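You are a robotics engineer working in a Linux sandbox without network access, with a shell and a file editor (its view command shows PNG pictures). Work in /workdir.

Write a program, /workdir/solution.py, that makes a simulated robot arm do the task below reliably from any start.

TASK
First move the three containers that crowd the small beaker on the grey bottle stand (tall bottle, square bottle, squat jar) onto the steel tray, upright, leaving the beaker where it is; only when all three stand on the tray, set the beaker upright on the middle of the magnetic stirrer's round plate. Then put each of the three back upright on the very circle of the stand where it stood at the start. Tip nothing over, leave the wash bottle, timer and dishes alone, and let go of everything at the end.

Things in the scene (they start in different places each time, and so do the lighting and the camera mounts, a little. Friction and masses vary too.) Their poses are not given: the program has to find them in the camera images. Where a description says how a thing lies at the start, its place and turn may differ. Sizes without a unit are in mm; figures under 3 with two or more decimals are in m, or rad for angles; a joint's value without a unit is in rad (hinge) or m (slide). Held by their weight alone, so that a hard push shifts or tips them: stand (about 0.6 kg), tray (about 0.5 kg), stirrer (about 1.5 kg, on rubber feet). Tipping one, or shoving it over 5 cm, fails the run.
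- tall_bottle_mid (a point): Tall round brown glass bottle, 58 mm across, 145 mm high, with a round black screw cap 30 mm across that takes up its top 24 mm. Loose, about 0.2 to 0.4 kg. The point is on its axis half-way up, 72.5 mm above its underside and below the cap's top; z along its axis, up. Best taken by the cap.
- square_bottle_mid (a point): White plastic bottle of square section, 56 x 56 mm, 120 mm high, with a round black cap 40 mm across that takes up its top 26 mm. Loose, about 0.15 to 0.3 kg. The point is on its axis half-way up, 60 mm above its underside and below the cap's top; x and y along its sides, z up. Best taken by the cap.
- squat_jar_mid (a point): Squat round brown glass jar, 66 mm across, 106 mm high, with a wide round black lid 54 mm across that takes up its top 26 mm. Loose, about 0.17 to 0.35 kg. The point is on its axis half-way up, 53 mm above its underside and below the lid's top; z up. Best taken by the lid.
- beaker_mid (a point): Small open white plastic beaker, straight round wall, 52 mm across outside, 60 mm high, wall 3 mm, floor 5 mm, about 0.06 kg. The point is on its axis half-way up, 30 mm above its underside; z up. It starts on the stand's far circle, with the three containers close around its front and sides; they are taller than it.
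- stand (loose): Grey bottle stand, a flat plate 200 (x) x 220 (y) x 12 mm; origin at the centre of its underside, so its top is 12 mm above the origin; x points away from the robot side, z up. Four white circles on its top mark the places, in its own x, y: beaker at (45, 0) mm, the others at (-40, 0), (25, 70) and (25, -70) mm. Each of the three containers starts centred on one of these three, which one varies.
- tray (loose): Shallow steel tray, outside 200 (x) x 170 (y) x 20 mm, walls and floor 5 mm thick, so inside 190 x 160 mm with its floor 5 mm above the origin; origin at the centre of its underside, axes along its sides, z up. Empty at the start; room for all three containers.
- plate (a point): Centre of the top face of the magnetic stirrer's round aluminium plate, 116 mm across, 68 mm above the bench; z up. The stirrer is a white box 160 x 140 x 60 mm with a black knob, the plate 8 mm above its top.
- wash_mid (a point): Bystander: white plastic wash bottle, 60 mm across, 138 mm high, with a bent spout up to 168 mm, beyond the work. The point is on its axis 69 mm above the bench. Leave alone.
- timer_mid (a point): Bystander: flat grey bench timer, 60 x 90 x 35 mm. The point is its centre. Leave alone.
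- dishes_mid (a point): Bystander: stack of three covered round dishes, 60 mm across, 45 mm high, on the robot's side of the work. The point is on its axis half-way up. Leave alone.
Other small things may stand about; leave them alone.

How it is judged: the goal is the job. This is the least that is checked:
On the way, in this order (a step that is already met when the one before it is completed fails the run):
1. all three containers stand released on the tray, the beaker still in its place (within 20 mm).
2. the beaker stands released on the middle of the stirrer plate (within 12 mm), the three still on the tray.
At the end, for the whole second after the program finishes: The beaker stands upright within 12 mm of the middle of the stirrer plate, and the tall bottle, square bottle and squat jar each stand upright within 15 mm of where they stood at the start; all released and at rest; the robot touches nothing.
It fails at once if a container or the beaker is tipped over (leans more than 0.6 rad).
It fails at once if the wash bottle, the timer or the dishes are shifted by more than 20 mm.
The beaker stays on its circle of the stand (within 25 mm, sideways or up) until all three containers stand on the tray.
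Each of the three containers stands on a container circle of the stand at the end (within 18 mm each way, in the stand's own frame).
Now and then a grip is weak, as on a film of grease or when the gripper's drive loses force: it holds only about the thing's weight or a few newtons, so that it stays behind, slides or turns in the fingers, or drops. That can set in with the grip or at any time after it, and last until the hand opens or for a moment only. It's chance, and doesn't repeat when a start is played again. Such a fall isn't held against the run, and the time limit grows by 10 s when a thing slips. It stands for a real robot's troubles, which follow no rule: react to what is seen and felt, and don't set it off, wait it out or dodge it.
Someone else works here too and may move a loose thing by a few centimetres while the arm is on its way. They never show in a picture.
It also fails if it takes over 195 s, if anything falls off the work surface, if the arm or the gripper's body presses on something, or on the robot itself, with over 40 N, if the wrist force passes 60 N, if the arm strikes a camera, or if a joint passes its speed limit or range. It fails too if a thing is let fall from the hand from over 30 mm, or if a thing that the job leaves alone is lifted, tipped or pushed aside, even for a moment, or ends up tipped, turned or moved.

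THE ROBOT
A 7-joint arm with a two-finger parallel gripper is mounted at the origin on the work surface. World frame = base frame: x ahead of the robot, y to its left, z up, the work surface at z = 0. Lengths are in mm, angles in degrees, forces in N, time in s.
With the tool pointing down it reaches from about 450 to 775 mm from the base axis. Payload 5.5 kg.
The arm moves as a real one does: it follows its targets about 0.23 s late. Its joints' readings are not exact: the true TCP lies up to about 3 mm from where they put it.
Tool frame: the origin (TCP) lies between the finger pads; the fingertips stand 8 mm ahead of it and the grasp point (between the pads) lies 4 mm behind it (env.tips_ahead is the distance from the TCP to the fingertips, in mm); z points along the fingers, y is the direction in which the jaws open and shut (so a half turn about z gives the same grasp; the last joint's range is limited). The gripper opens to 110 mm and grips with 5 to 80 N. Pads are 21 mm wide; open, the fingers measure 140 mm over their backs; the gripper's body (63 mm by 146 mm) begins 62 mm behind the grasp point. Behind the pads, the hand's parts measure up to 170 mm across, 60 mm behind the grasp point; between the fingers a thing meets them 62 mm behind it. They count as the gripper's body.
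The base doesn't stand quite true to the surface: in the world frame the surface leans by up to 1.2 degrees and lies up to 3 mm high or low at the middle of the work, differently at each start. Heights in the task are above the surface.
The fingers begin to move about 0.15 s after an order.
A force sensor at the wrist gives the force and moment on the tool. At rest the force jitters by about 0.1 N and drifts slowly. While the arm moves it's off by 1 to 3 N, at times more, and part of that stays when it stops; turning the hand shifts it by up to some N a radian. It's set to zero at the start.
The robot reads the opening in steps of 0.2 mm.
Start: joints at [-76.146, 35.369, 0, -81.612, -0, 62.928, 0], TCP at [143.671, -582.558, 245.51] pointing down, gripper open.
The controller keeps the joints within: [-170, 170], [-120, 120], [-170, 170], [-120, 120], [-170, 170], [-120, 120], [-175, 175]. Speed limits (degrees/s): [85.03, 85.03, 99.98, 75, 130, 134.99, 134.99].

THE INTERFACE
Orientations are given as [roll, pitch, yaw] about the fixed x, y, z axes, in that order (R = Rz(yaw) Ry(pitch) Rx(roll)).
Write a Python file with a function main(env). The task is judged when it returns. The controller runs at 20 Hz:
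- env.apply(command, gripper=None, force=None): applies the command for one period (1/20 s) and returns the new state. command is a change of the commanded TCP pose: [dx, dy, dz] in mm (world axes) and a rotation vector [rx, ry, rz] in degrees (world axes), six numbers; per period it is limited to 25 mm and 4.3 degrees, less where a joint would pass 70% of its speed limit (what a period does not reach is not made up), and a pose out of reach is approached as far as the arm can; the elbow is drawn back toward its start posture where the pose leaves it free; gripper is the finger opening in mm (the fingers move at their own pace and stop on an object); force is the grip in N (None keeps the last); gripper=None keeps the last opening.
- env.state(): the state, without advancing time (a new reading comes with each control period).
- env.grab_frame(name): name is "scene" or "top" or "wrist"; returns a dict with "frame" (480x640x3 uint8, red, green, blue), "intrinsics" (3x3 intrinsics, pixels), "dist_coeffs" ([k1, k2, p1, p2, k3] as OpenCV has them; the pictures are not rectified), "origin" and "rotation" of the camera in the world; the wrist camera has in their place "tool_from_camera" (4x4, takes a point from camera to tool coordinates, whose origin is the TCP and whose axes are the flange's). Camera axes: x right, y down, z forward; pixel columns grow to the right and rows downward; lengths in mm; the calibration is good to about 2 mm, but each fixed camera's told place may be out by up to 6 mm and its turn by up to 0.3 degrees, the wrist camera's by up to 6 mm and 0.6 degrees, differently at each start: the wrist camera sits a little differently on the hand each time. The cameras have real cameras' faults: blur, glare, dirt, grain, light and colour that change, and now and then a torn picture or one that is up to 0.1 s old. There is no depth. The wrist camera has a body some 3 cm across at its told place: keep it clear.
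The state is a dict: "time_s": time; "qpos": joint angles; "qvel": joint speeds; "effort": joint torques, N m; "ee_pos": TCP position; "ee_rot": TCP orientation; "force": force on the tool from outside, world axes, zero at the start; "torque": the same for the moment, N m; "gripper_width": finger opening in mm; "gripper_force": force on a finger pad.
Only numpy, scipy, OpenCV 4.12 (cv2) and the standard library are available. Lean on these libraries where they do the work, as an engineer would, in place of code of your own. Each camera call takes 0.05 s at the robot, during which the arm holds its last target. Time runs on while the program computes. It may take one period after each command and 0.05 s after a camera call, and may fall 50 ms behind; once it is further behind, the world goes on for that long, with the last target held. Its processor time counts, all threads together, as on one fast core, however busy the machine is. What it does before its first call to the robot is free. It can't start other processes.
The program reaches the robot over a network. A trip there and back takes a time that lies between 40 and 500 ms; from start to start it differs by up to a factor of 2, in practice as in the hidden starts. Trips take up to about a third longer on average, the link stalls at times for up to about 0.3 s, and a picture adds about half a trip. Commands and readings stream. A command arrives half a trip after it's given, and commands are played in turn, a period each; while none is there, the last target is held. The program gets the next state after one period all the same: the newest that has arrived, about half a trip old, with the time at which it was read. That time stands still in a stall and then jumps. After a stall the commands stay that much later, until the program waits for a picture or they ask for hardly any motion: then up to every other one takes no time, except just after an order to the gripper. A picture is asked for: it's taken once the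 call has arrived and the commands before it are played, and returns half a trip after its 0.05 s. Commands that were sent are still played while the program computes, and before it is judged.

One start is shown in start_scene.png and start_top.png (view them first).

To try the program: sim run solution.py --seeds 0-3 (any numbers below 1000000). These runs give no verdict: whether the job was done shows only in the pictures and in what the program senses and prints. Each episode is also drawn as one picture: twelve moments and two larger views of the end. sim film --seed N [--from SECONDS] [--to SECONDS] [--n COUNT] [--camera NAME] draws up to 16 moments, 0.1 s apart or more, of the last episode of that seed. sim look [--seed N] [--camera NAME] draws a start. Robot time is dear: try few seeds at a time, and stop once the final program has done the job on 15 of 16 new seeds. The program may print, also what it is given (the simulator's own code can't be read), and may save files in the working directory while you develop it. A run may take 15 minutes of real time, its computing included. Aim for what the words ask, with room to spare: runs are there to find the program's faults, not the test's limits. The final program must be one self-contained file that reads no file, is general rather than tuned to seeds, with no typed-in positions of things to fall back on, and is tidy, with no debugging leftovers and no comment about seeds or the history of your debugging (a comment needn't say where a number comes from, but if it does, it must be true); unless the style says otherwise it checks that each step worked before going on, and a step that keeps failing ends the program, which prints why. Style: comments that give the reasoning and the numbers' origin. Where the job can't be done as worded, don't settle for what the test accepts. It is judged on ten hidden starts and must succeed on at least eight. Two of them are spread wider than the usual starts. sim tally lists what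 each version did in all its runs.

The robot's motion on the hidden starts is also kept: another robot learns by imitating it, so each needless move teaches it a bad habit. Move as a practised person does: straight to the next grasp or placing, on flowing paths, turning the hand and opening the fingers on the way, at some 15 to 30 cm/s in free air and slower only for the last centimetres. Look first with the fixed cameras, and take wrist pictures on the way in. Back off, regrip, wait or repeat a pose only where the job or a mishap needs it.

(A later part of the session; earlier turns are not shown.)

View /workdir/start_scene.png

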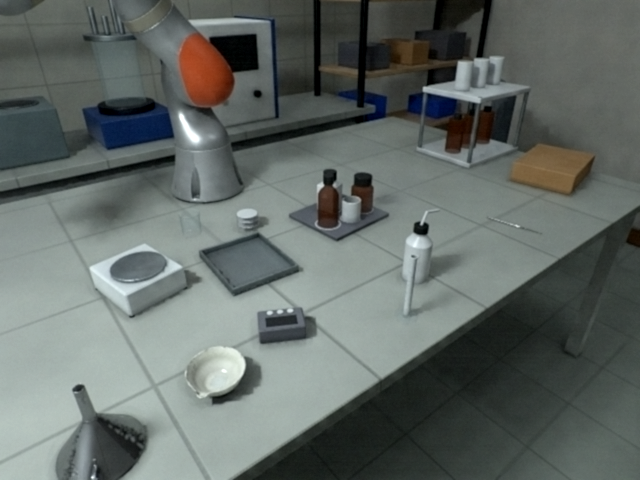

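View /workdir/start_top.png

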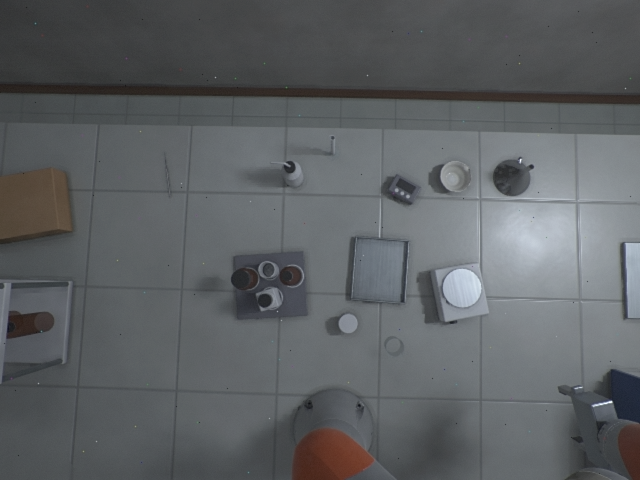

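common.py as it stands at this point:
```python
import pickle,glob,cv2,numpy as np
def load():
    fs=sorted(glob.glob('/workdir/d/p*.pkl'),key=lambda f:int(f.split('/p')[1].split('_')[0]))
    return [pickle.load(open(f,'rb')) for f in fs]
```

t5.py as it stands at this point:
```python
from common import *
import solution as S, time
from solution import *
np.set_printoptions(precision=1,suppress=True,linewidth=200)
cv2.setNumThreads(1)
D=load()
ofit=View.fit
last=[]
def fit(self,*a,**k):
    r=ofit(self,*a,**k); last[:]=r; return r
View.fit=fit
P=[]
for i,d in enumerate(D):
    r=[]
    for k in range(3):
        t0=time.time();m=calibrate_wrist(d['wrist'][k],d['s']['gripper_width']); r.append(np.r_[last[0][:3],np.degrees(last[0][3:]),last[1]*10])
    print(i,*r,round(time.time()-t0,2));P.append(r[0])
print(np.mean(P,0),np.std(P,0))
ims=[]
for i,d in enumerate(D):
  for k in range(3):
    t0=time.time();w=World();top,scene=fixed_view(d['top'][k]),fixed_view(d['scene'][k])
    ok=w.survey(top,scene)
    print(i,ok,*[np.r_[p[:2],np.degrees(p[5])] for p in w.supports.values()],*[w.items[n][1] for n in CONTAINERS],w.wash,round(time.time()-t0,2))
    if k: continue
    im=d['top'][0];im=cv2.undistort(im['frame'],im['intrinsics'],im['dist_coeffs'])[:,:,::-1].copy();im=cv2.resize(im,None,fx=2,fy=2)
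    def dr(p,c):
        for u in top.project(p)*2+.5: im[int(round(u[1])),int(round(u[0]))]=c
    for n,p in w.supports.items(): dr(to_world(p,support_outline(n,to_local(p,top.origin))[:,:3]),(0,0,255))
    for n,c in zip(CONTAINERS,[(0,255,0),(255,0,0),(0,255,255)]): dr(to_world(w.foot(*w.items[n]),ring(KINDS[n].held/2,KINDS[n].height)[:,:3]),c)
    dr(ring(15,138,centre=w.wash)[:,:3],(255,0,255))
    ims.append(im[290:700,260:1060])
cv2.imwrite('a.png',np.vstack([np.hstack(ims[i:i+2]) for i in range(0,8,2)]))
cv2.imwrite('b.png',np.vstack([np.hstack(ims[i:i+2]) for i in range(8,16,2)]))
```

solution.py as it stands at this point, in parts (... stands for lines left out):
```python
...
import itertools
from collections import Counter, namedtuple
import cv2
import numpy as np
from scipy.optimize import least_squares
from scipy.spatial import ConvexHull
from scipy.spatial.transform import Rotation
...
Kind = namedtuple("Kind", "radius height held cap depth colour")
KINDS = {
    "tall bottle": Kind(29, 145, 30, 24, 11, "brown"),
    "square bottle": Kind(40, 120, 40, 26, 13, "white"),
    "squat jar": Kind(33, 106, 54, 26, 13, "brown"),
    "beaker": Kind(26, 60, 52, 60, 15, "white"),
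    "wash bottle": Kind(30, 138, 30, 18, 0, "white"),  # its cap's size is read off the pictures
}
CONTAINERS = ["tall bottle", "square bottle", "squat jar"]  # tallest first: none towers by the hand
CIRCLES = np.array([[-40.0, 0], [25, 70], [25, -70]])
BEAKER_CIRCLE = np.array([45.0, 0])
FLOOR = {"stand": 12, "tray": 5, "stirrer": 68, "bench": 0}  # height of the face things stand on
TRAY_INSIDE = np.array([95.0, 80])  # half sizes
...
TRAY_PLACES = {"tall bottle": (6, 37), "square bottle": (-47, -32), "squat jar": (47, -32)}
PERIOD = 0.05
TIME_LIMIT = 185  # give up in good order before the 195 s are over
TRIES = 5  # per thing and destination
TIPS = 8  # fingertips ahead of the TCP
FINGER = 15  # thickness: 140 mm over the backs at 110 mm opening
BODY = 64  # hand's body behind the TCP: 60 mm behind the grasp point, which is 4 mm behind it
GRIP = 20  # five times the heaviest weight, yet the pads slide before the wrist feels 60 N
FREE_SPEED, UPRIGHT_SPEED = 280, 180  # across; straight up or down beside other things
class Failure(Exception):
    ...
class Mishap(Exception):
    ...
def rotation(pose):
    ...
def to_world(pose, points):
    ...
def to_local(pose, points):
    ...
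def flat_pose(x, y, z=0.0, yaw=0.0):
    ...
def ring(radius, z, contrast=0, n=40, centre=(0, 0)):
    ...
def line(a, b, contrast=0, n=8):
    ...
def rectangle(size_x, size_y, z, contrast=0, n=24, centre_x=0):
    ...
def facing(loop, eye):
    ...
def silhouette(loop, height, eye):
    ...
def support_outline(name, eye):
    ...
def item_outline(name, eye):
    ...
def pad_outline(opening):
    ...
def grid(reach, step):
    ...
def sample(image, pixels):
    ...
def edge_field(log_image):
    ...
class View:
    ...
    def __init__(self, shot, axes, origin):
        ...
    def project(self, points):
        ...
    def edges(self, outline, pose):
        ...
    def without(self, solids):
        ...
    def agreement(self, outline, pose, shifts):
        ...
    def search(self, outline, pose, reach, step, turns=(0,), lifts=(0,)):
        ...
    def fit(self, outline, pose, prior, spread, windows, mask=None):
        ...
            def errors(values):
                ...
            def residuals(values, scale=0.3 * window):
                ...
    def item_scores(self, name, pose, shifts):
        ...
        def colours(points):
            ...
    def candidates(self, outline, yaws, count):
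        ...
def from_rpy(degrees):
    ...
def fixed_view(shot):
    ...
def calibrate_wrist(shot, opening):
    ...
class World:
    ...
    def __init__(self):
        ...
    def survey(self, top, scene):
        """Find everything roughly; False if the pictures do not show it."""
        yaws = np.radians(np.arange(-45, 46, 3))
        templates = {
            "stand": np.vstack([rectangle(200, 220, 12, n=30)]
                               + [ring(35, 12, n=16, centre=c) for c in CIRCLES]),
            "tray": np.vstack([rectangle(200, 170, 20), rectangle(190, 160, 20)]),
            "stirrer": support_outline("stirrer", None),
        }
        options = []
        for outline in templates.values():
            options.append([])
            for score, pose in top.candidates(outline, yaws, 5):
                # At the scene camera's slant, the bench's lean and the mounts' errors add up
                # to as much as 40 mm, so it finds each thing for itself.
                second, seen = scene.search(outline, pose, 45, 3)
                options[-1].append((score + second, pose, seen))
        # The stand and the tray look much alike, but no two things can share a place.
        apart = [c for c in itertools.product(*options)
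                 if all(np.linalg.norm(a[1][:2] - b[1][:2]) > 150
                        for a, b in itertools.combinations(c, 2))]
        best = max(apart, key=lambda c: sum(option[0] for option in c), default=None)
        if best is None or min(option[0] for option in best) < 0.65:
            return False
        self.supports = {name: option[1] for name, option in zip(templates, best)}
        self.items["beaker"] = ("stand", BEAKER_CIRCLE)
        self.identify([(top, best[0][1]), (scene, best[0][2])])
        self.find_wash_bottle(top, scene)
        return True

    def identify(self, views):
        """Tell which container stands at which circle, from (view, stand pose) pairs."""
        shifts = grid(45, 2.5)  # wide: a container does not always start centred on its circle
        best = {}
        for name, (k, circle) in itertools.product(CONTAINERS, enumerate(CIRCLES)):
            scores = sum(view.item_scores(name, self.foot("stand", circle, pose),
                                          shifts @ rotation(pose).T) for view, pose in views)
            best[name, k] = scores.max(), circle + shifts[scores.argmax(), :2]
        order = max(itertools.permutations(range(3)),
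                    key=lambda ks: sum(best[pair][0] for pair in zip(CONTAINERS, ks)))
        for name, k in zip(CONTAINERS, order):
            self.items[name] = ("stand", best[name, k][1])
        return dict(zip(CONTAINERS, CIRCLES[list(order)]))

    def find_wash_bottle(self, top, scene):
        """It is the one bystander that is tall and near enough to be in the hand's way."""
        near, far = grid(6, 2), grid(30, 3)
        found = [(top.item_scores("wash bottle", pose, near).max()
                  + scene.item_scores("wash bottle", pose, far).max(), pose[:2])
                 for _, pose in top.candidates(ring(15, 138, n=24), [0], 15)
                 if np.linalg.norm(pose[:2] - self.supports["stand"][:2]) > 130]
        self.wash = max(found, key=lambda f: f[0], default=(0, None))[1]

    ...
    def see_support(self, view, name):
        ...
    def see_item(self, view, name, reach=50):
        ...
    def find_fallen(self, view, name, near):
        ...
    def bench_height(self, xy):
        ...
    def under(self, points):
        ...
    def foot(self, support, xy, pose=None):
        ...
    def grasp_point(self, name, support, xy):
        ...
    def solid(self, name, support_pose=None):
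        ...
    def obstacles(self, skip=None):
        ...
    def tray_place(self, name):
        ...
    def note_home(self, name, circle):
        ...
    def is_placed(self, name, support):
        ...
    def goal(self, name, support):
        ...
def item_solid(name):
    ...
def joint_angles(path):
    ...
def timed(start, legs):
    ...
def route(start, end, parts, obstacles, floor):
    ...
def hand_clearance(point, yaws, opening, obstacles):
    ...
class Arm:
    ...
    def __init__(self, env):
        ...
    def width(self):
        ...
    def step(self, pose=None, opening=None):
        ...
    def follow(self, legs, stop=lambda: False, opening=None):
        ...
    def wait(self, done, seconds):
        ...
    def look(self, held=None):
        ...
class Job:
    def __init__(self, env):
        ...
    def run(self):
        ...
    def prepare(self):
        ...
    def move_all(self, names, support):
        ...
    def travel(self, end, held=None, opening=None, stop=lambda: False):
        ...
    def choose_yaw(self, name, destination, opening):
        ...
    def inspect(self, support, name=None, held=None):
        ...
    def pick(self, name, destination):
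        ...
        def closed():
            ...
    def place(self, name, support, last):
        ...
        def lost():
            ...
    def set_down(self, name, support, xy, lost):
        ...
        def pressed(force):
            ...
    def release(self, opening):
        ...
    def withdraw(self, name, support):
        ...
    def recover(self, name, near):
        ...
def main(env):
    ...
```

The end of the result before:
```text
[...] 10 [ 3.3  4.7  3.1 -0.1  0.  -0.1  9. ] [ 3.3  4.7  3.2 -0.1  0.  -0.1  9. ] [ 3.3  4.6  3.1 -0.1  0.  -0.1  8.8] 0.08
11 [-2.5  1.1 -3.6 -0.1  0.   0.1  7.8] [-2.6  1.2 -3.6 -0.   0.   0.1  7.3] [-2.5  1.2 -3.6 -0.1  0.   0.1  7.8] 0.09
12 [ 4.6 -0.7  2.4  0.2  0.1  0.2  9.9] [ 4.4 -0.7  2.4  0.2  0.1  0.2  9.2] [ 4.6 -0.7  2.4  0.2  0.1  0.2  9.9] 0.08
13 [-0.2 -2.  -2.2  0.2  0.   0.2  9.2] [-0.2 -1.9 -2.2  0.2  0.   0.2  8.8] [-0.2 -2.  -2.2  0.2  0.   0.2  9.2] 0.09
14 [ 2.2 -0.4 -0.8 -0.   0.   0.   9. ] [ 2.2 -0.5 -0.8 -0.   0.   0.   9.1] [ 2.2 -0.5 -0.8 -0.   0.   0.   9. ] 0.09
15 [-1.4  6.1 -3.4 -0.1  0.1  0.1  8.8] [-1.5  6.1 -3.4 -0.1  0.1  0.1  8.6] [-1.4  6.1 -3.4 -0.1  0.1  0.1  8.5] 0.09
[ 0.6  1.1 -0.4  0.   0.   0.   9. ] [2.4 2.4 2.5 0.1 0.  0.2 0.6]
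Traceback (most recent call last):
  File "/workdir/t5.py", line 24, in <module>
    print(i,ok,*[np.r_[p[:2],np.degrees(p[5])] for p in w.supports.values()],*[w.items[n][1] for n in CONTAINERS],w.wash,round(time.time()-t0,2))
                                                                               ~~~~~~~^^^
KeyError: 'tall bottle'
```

```bash
cd /workdir; cat > t6.py <<'E'
from common import *
from solution import *
np.set_printoptions(precision=1,suppress=True,linewidth=200)
D=load()
yaws = np.radians(np.arange(-45, 46, 3))
templates = {
    "stand": np.vstack([rectangle(200, 220, 12, n=30)]+ [ring(35, 12, n=16, centre=c) for c in CIRCLES]),
    "tray": np.vstack([rectangle(200, 170, 20), rectangle(190, 160, 20)]),
    "stirrer": support_outline("stirrer", None)}
for i,d in enumerate(D):
    top,scene=fixed_view(d['top'][0]),fixed_view(d['scene'][0])
    for n,o in templates.items():
        print(i,n,*['(%d,%d) %.2f/%.2f'%(*p[:2],s,scene.search(o,p,45,3)[0]) for s,p in top.candidates(o,yaws,5)])
E
OMP_NUM_THREADS=1 python3 t6.py
```

```text
0 stand (473,399) 0.42/0.22 (440,-177) 0.40/0.39 (530,120) 0.38/0.29 (476,-399) 0.36/0.28 (443,-231) 0.35/0.36
0 tray (437,-186) 0.77/0.70 (467,366) 0.44/0.26 (518,78) 0.43/0.31 (482,-201) 0.40/0.69 (356,207) 0.40/0.13
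0 stirrer (542,75) 0.64/0.55 (782,-522) 0.59/0.10 (776,-333) 0.39/0.23 (482,-198) 0.35/0.29 (536,456) 0.35/0.10
1 stand (440,-387) 0.54/0.50 (440,345) 0.37/0.46 (839,357) 0.30/0.27 (626,369) 0.28/0.22 (353,-177) 0.28/0.08
1 tray (443,357) 0.65/0.65 (431,-357) 0.51/0.29 (524,-60) 0.43/0.27 (533,99) 0.42/0.13 (839,384) 0.38/0.27
1 stirrer (515,-69) 0.68/0.64 (767,-342) 0.44/0.09 (779,-507) 0.43/0.20 (758,-90) 0.32/0.18 (482,366) 0.31/0.21
2 stand (494,105) 0.74/0.42 (614,-339) 0.48/0.40 (620,-285) 0.41/0.39 (407,447) 0.36/0.29 (452,444) 0.35/0.28
2 tray (620,-327) 0.83/0.79 (503,138) 0.57/0.41 (485,66) 0.51/0.40 (449,396) 0.47/0.30 (404,399) 0.43/0.30
2 stirrer (443,393) 0.67/0.80 (776,-522) 0.58/0.15 (731,-96) 0.39/0.17 (518,36) 0.34/0.24 (638,-309) 0.33/0.34
3 stand (479,414) 0.57/0.26 (485,147) 0.36/0.39 (479,102) 0.32/0.38 (836,-534) 0.31/0.09 (473,-234) 0.31/0.18
3 tray (482,120) 0.65/0.73 (476,381) 0.53/0.29 (482,-186) 0.47/0.31 (836,-561) 0.46/0.08 (503,-51) 0.42/0.21
3 stirrer (776,-516) 0.57/0.16 (491,-198) 0.52/0.60 (755,-129) 0.44/0.10 (770,-351) 0.42/0.08 (809,-327) 0.35/0.11
4 stand (422,-258) 0.63/0.48 (626,228) 0.46/0.31 (488,69) 0.42/0.28 (629,276) 0.37/0.29 (464,-15) 0.37/0.22
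4 tray (623,252) 0.78/0.51 (419,-213) 0.64/0.36 (485,39) 0.58/0.35 (620,207) 0.48/0.53 (851,198) 0.45/0.30
4 stirrer (491,27) 0.69/0.76 (782,-528) 0.58/0.10 (782,-333) 0.37/0.20 (647,213) 0.36/0.30 (371,-297) 0.31/0.18
5 stand (470,42) 0.80/0.38 (653,-243) 0.41/0.39 (644,-294) 0.39/0.34 (413,396) 0.36/0.31 (638,27) 0.32/0.32
5 tray (650,-249) 0.82/0.75 (476,72) 0.62/0.34 (461,15) 0.52/0.42 (851,-267) 0.51/0.56 (854,-162) 0.45/0.44
5 stirrer (422,345) 0.65/0.79 (788,-519) 0.60/0.14 (824,-132) 0.40/0.15 (512,66) 0.38/0.23 (668,-267) 0.37/0.35
6 stand (608,-81) 0.66/0.41 (566,-378) 0.46/0.26 (443,282) 0.45/0.46 (446,330) 0.36/0.38 (620,-426) 0.32/0.29
6 tray (443,303) 0.75/0.73 (599,-39) 0.54/0.28 (620,-441) 0.49/0.30 (470,117) 0.49/0.23 (446,258) 0.46/0.69
6 stirrer (587,-405) 0.79/0.70 (782,-525) 0.57/0.22 (635,-27) 0.36/0.12 (653,-114) 0.36/0.23 (482,264) 0.36/0.25
7 stand (551,369) 0.64/0.24 (491,-321) 0.39/0.38 (497,-390) 0.37/0.40 (563,291) 0.33/0.14 (659,102) 0.30/0.29
7 tray (494,-345) 0.77/0.78 (554,339) 0.55/0.27 (854,90) 0.49/0.43 (545,402) 0.44/0.28 (476,96) 0.42/0.19
7 stirrer (662,57) 0.69/0.65 (788,-522) 0.57/0.12 (788,-342) 0.41/0.23 (587,441) 0.36/0.09 (518,-333) 0.33/0.35
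8 stand (560,195) 0.63/0.37 (461,-330) 0.38/0.41 (614,-51) 0.37/0.34 (410,-39) 0.36/0.18 (470,-399) 0.35/0.40
8 tray (464,-354) 0.80/0.80 (566,225) 0.52/0.28 (557,159) 0.51/0.50 (494,-642) 0.43/0.08 (410,-357) 0.43/0.32
8 stirrer (626,-93) 0.61/0.65 (779,-525) 0.59/0.12 (731,-195) 0.34/0.14 (500,-363) 0.33/0.35 (515,249) 0.32/0.13
9 stand (482,198) 0.68/0.40 (569,-156) 0.42/0.41 (572,-105) 0.40/0.41 (845,-603) 0.35/0.10 (848,-531) 0.33/0.23
9 tray (572,-129) 0.83/0.74 (485,228) 0.50/0.23 (482,162) 0.48/0.44 (845,-507) 0.44/0.29 (530,393) 0.44/0.17
9 stirrer (512,-393) 0.59/0.59 (782,-525) 0.59/0.13 (773,-351) 0.43/0.21 (593,-123) 0.35/0.34 (533,243) 0.35/0.11
10 stand (467,399) 0.53/0.30 (560,-405) 0.52/0.44 (557,111) 0.39/0.37 (554,-354) 0.39/0.42 (842,-273) 0.32/0.19
10 tray (557,-378) 0.83/0.83 (461,366) 0.57/0.28 (563,-423) 0.52/0.79 (557,90) 0.48/0.34 (488,447) 0.44/0.21
10 stirrer (563,69) 0.70/0.79 (779,-522) 0.58/0.12 (782,-342) 0.38/0.22 (503,315) 0.36/0.18 (581,-387) 0.36/0.39
11 stand (479,414) 0.61/0.42 (539,-180) 0.42/0.35 (533,-228) 0.42/0.45 (818,-186) 0.34/0.30 (848,36) 0.29/0.31
11 tray (548,-189) 0.76/0.71 (473,384) 0.46/0.48 (485,438) 0.42/0.33 (848,9) 0.40/0.36 (491,144) 0.39/0.44
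11 stirrer (515,132) 0.72/0.69 (785,-522) 0.54/0.14 (776,-348) 0.43/0.18 (758,-186) 0.41/0.24 (551,-204) 0.34/0.35
12 stand (605,-105) 0.71/0.48 (461,450) 0.41/0.38 (455,387) 0.39/0.39 (455,213) 0.35/0.21 (623,-36) 0.35/0.23
12 tray (458,420) 0.73/0.72 (614,-69) 0.62/0.29 (596,-132) 0.52/0.51 (842,-324) 0.44/0.32 (740,-324) 0.40/0.41
12 stirrer (779,-525) 0.51/0.15 (626,-156) 0.41/0.19 (560,-396) 0.41/0.64 (650,-78) 0.39/0.27 (767,-174) 0.39/0.27
13 stand (521,264) 0.64/0.40 (551,-396) 0.36/0.35 (848,-534) 0.36/0.12 (557,-327) 0.35/0.38 (518,345) 0.33/0.15
13 tray (554,-351) 0.75/0.79 (515,225) 0.56/0.51 (854,-174) 0.49/0.41 (590,-6) 0.48/0.36 (848,-570) 0.46/0.15
13 stirrer (587,-36) 0.66/0.70 (788,-522) 0.60/0.21 (779,-144) 0.41/0.17 (785,-342) 0.40/0.20 (554,174) 0.34/0.17
14 stand (587,417) 0.50/0.29 (422,-357) 0.50/0.44 (590,345) 0.36/0.31 (485,-54) 0.35/0.27 (620,-282) 0.35/0.24
14 tray (587,369) 0.79/0.59 (419,-321) 0.54/0.28 (617,-252) 0.46/0.28 (848,-75) 0.45/0.40 (476,-57) 0.45/0.39
14 stirrer (500,-72) 0.71/0.73 (785,-522) 0.59/0.11 (782,-342) 0.47/0.19 (707,-93) 0.40/0.26 (611,369) 0.38/0.19
15 stand (611,-18) 0.68/0.53 (566,-357) 0.37/0.22 (845,-3) 0.36/0.35 (842,-531) 0.36/0.23 (839,-594) 0.35/0.11
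15 tray (560,-333) 0.69/0.42 (515,390) 0.68/0.69 (617,18) 0.53/0.38 (599,-48) 0.50/0.49 (839,-501) 0.45/0.26
15 stirrer (551,-339) 0.62/0.69 (779,-516) 0.60/0.16 (788,-336) 0.49/0.20 (722,-165) 0.40/0.20 (638,-63) 0.38/0.20
```

```bash
cd /workdir; python3 - <<'E'
s=open('solution.py').read()
s=s.replace('''        for outline in templates.values():
''','''        for name, outline in templates.items():
''').replace('''                options[-1].append((score + second, pose, seen))
''','''                if name == "stand":  # its outline is partly hidden, but its load gives it away
                    foot = self.foot(name, (0, 0), pose)
                    score += np.mean([top.item_scores(item, foot, grid(110, 3)).max()
                                      for item in ("squat jar", "beaker")]) - 0.5
                options[-1].append((score + second, pose, seen))
''').replace('''        # The stand and the tray look much alike, but no two things can share a place.
''','''        # The outlines are much alike, but no two things can share a place.
''').replace("if best is None or min(option[0] for option in best) < 0.65:","print([[round(float(o[0]),2) for o in oo] for oo in options]) #DBG\n        if best is None or min(option[0] for option in best) < 0.65:")
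s=s.replace('''        for name, k in zip(CONTAINERS, order):
''','''        print(np.round(sorted(float(sum(best[pair][0] for pair in zip(CONTAINERS, ks))) for ks in itertools.permutations(range(3)))[-2:],2).tolist()) #DBG
        for name, k in zip(CONTAINERS, order):
''').replace('''        self.wash = max(''','''        print(np.round(sorted(float(f[0]) for f in found)[-2:],2).tolist()) #DBG
        self.wash = max(''')
open('solution.py','w').write(s)
E
sed -i 's/  for k in range(3):\r//; s/^  for k in range(3):/  for k in (0,2):/' t5.py; OMP_NUM_THREADS=1 python3 t5.py | tail -n +18; sed -i '/#DBG/d' solution.py
```

View /workdir/a.png

View /workdir/b.png

```text
[[1.18, 0.8, 0.75, 0.53, 0.71], [1.47, 0.7, 0.74, 1.09, 0.53], [1.19, 0.69, 0.62, 0.64, 0.45]]
[4.13, 6.07]
[1.29, 2.2]
0 True [473. 399. -18.] [ 437. -186.    3.] [542.  75. -18.] [-52.5   5. ] [ 22.5 -72.5] [22.5 67.5] [758. 141.] 1.4
[[1.19, 0.8, 0.73, 0.53, 0.71], [1.45, 0.7, 0.71, 1.06, 0.53], [1.18, 0.68, 0.66, 0.66, 0.46]]
[4.24, 5.71]
[1.28, 2.21]
0 True [473. 399. -18.] [ 437. -186.    3.] [542.  75. -18.] [-50.  10.] [ 22.5 -65. ] [22.5 77.5] [758. 141.] 1.27
[[1.65, 0.89, 0.5, 0.47, 0.72], [1.31, 0.8, 0.7, 0.54, 0.65], [1.32, 0.53, 0.63, 0.5, 0.52]]
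[4.42, 6.18]
[1.41, 2.32]
1 True [ 440. -387.   15.] [443. 357.  -3.] [515. -69.   0.] [25.  67.5] [-37.5  -2.5] [ 25. -70.] [734. 174.] 1.28
[[1.65, 0.88, 0.49, 0.48, 0.72], [1.3, 0.81, 0.71, 0.54, 0.65], [1.32, 0.52, 0.63, 0.5, 0.51]]
[4.44, 6.18]
[1.42, 2.3]
1 True [ 440. -387.   15.] [443. 357.  -3.] [515. -69.   0.] [25.  67.5] [-37.5  -2.5] [ 25. -70.] [734. 174.] 1.33
[[1.79, 0.93, 0.85, 0.69, 0.65], [1.62, 0.98, 0.91, 0.77, 0.73], [1.48, 0.73, 0.55, 0.58, 0.66]]
[4.54, 6.44]
[1.42, 2.19]
2 True [494. 105. -15.] [ 620. -327.   -6.] [443. 393.   0.] [-40.   5.] [ 27.5 -70. ] [25.  67.5] [740. 219.] 1.41
[[1.77, 0.92, 0.84, 0.68, 0.71], [1.62, 0.99, 0.91, 0.78, 0.66], [1.46, 0.73, 0.54, 0.58, 0.66]]
[4.71, 6.73]
[1.45, 2.2]
2 True [494. 105. -15.] [ 620. -327.   -6.] [443. 393.   0.] [-40.   5.] [ 27.5 -72.5] [27.5 67.5] [740. 219.] 1.44
[[1.36, 0.75, 0.73, 0.61, 0.47], [1.38, 0.82, 0.78, 0.54, 0.63], [0.73, 1.11, 0.54, 0.5, 0.46]]
[4.56, 5.65]
[1.5, 2.17]
3 True [479. 414.  -6.] [482. 120.  -9.] [ 491. -198.  -12.] [27.5 70. ] [ 25.  -72.5] [-45.   -7.5] [740. 168.] 1.41
[[1.35, 0.72, 0.72, 0.6, 0.47], [1.37, 0.82, 0.78, 0.54, 0.63], [0.72, 1.1, 0.54, 0.53, 0.53]]
[4.53, 5.67]
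[1.51, 2.2]
3 True [479. 414.  -6.] [482. 120.  -9.] [ 491. -198.  -12.] [27.5 70. ] [ 22.5 -70. ] [-45.  -5.] [740. 168.] 1.44
[[1.6, 0.79, 0.82, 0.69, 0.88], [1.29, 0.99, 0.93, 1.01, 0.75], [1.45, 0.67, 0.56, 0.66, 0.5]]
[4.21, 5.47]
[1.41, 2.1]
4 True [ 422. -258.    3.] [623. 252.  -6.] [491.  27.   0.] [-60.  -17.5] [ 20.  -67.5] [20. 70.] [776. 144.] 1.49
[[1.6, 0.8, 0.82, 0.7, 0.88], [1.3, 0.99, 0.94, 1.01, 0.76], [1.46, 0.68, 0.56, 0.65, 0.49]]
[4.19, 5.47]
[1.41, 2.1]
4 True [ 422. -258.    3.] [623. 252.  -6.] [491.  27.   0.] [-60.  -17.5] [ 20.  -67.5] [20. 70.] [776. 144.] 1.46
[[1.72, 0.87, 0.75, 0.7, 0.72], [1.57, 0.96, 0.95, 1.07, 0.89], [1.44, 0.74, 0.55, 0.61, 0.72]]
[4.98, 7.04]
[1.38, 2.34]
5 True [470.  42. -15.] [ 650. -249.   -6.] [422. 345. -12.] [22.5 65. ] [ 27.5 -72.5] [-40.  -5.] [752. 171.] 1.28
[[1.71, 0.83, 0.75, 0.69, 0.73], [1.58, 0.96, 0.96, 1.08, 0.89], [1.45, 0.75, 0.54, 0.65, 0.69]]
[4.96, 7.07]
[1.36, 2.33]
5 True [470.  42. -15.] [ 650. -249.   -6.] [422. 345. -12.] [22.5 65. ] [ 27.5 -72.5] [-40.   -2.5] [752. 171.] 1.43
[[1.64, 0.83, 0.95, 0.73, 0.62], [1.48, 0.82, 0.79, 0.72, 1.15], [1.49, 0.8, 0.49, 0.59, 0.61]]
[4.83, 7.07]
[1.61, 2.25]
6 True [608. -81.   9.] [443. 303.  -3.] [ 587. -405.   -9.] [-37.5   5. ] [25. 75.] [ 27.5 -62.5] [746. 183.] 1.39
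[[1.65, 0.79, 0.97, 0.75, 1.1], [1.48, 0.81, 0.73, 0.79, 1.16], [1.47, 0.79, 0.59, 0.48, 0.45]]
[4.75, 7.02]
[1.64, 2.27]
6 True [608. -81.   9.] [443. 303.  -3.] [ 587. -405.   -9.] [-37.5   5. ] [25. 75.] [ 27.5 -62.5] [746. 183.] 1.42
[[1.51, 0.76, 0.77, 0.99, 0.74], [1.55, 0.83, 0.92, 0.72, 0.61], [1.34, 0.69, 0.64, 0.45, 0.68]]
[3.95, 4.48]
[1.27, 2.04]
7 True [551. 369.   9.] [ 494. -345.    6.] [662.  57. -15.] [ 32.5 -27.5] [-47.5  15. ] [10. 55.] [743. 198.] 1.42
[[1.52, 0.76, 0.77, 0.96, 0.57], [1.56, 0.82, 0.91, 0.73, 0.84], [1.35, 0.7, 0.62, 0.45, 0.7]]
[4.22, 5.69]
[1.3, 2.04]
7 True [551. 369.   9.] [ 494. -345.    6.] [662.  57. -15.] [ 27.5 -70. ] [-47.5  15. ] [22.5 70. ] [746. 198.] 1.42
[[1.69, 0.82, 0.83, 0.99, 0.78], [1.6, 0.79, 1.01, 0.52, 0.75], [1.26, 0.71, 0.48, 0.68, 0.45]]
[4.55, 6.13]
[1.53, 2.27]
8 True [560. 195.  -9.] [ 464. -354.    6.] [626. -93.  -9.] [ -2.5 -65. ] [-47.5  22.5] [27.5 65. ] [746. 198.] 1.44
[[1.7, 0.83, 0.83, 1.0, 0.79], [1.6, 0.79, 1.01, 0.75, 0.51], [1.26, 0.71, 0.48, 0.68, 0.49]]
[4.55, 6.14]
[1.39, 2.27]
8 True [560. 195.  -9.] [ 464. -354.    6.] [626. -93.  -9.] [ -2.5 -65. ] [-47.5  22.5] [27.5 65. ] [746. 198.] 1.46
[[1.68, 0.92, 0.87, 0.63, 0.8], [1.57, 0.73, 0.92, 0.73, 0.61], [1.18, 0.72, 0.64, 0.69, 0.46]]
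[4.35, 5.47]
[1.41, 2.12]
9 True [482. 198.  -3.] [ 572. -129.   -3.] [ 512. -393.    9.] [ 27.5 -70. ] [-35.  -5.] [30.  67.5] [746. 153.] 1.47
[[1.72, 0.94, 0.85, 0.63, 0.63], [1.57, 0.73, 0.93, 0.73, 0.6], [1.18, 0.71, 0.63, 0.7, 0.46]]
[4.29, 5.41]
[1.45, 2.14]
9 True [482. 198.  -3.] [ 572. -129.   -3.] [ 512. -393.    9.] [ 27.5 -70. ] [-37.5  -5. ] [30. 65.] [749. 153.] 1.44
[[1.48, 0.97, 0.82, 0.83, 0.75], [1.66, 0.86, 1.31, 0.81, 0.65], [1.49, 0.7, 0.6, 0.55, 0.74]]
[5.02, 6.64]
[1.51, 2.25]
10 True [467. 399. -12.] [ 557. -378.    6.] [563.  69.  -6.] [ 27.5 -67.5] [27.5 72.5] [-37.5   0. ] [752. 138.] 1.51
[[1.48, 0.97, 0.82, 0.83, 0.73], [1.66, 0.85, 1.31, 0.82, 0.67], [1.49, 0.7, 0.6, 0.54, 0.75]]
[5.03, 6.66]
[1.49, 2.26]
10 True [467. 399. -12.] [ 557. -378.    6.] [563.  69.  -6.] [ 27.5 -67.5] [27.5 72.5] [-37.5   0. ] [752. 138.] 1.46
[[1.62, 0.81, 0.91, 0.75, 0.56], [1.47, 0.94, 0.75, 0.76, 0.83], [1.4, 0.68, 0.61, 0.66, 0.69]]
[4.43, 6.55]
[1.33, 2.35]
11 True [479. 414. -12.] [ 548. -189.   -6.] [515. 132.   0.] [-40.   0.] [22.5 70. ] [ 25.  -67.5] [797. 159.] 1.51
[[1.61, 0.93, 0.81, 0.76, 0.55], [1.47, 0.95, 0.75, 0.76, 0.83], [1.4, 0.67, 0.61, 0.66, 0.55]]
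[4.32, 6.4]
[1.33, 2.37]
11 True [479. 414. -12.] [ 548. -189.   -6.] [515. 132.   0.] [-40.   -2.5] [20. 70.] [ 25.  -67.5] [797. 159.] 1.47
[[1.62, 0.77, 0.79, 0.48, 0.99], [1.45, 0.91, 1.04, 0.77, 0.81], [0.66, 0.6, 1.05, 0.66, 0.65]]
[4.49, 6.62]
[1.68, 1.96]
12 True [ 605. -105.  -15.] [458. 420.  -6.] [ 560. -396.   -3.] [27.5 70. ] [-40.    2.5] [ 22.5 -67.5] [716. 126.] 1.42
[[1.64, 0.78, 0.78, 0.95, 1.03], [1.42, 0.93, 1.01, 0.85, 0.75], [0.7, 0.63, 0.58, 0.64, 0.59]]
[4.51, 6.26]
[1.71, 2.07]
12 True [ 605. -108.  -18.] [458. 420.  -6.] [ 776. -525.    0.] [22.5 67.5] [-40.   0.] [ 25.  -67.5] [716. 126.] 1.4
[[1.63, 0.74, 0.62, 0.76, 0.96], [1.54, 1.07, 0.9, 0.83, 0.62], [1.36, 0.81, 0.57, 0.6, 0.51]]
[4.13, 5.82]
[1.65, 2.18]
13 True [521. 264.  -9.] [ 554. -351.   -9.] [587. -36.  12.] [-37.5  -2.5] [25. 65.] [ 30.  -72.5] [749. 216.] 1.35
[[1.64, 0.75, 0.61, 0.76, 0.73], [1.53, 1.07, 0.91, 0.85, 0.61], [1.36, 0.8, 0.61, 0.56, 0.49]]
[4.11, 5.77]
[1.48, 2.19]
13 True [521. 264.  -9.] [ 554. -351.   -9.] [587. -36.  12.] [-37.5  -2.5] [25. 65.] [ 30.  -72.5] [749. 216.] 1.36
[[0.81, 1.44, 0.69, 0.71, 0.52], [1.38, 0.82, 0.73, 0.85, 0.84], [1.44, 0.7, 0.66, 0.66, 0.56]]
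[4.21, 6.14]
[1.57, 2.29]
14 True [ 422. -357.   12.] [587. 369.   3.] [500. -72. -15.] [ 25. -65.] [25. 75.] [-47.5   7.5] [785. 219.] 1.35
[[0.87, 1.36, 0.75, 0.52, 0.67], [1.38, 0.8, 0.75, 0.73, 0.84], [1.45, 0.65, 0.63, 0.65, 0.56]]
[4.25, 6.1]
[1.3, 2.27]
14 True [ 422. -357.   12.] [587. 369.   3.] [500. -72. -15.] [ 25. -65.] [25. 75.] [-47.5   7.5] [785. 219.] 1.31
[[1.7, 0.58, 0.67, 0.83, 0.66], [1.11, 1.37, 0.91, 0.99, 0.71], [1.31, 0.76, 0.68, 0.6, 0.58]]
[4.41, 6.57]
[1.42, 2.39]
15 True [611. -18. -15.] [515. 390.   0.] [ 551. -339.   12.] [25.  67.5] [ 25. -70.] [-42.5  -5. ] [800. 150.] 1.33
[[1.7, 0.58, 0.67, 0.84, 0.66], [1.11, 1.37, 0.92, 0.99, 0.71], [1.31, 0.76, 0.68, 0.61, 0.58]]
[4.43, 6.58]
[1.37, 2.4]
15 True [611. -18. -15.] [512. 390.   0.] [ 551. -339.   12.] [25.  67.5] [ 25. -70.] [-42.5  -5. ] [800. 150.] 1.43
```

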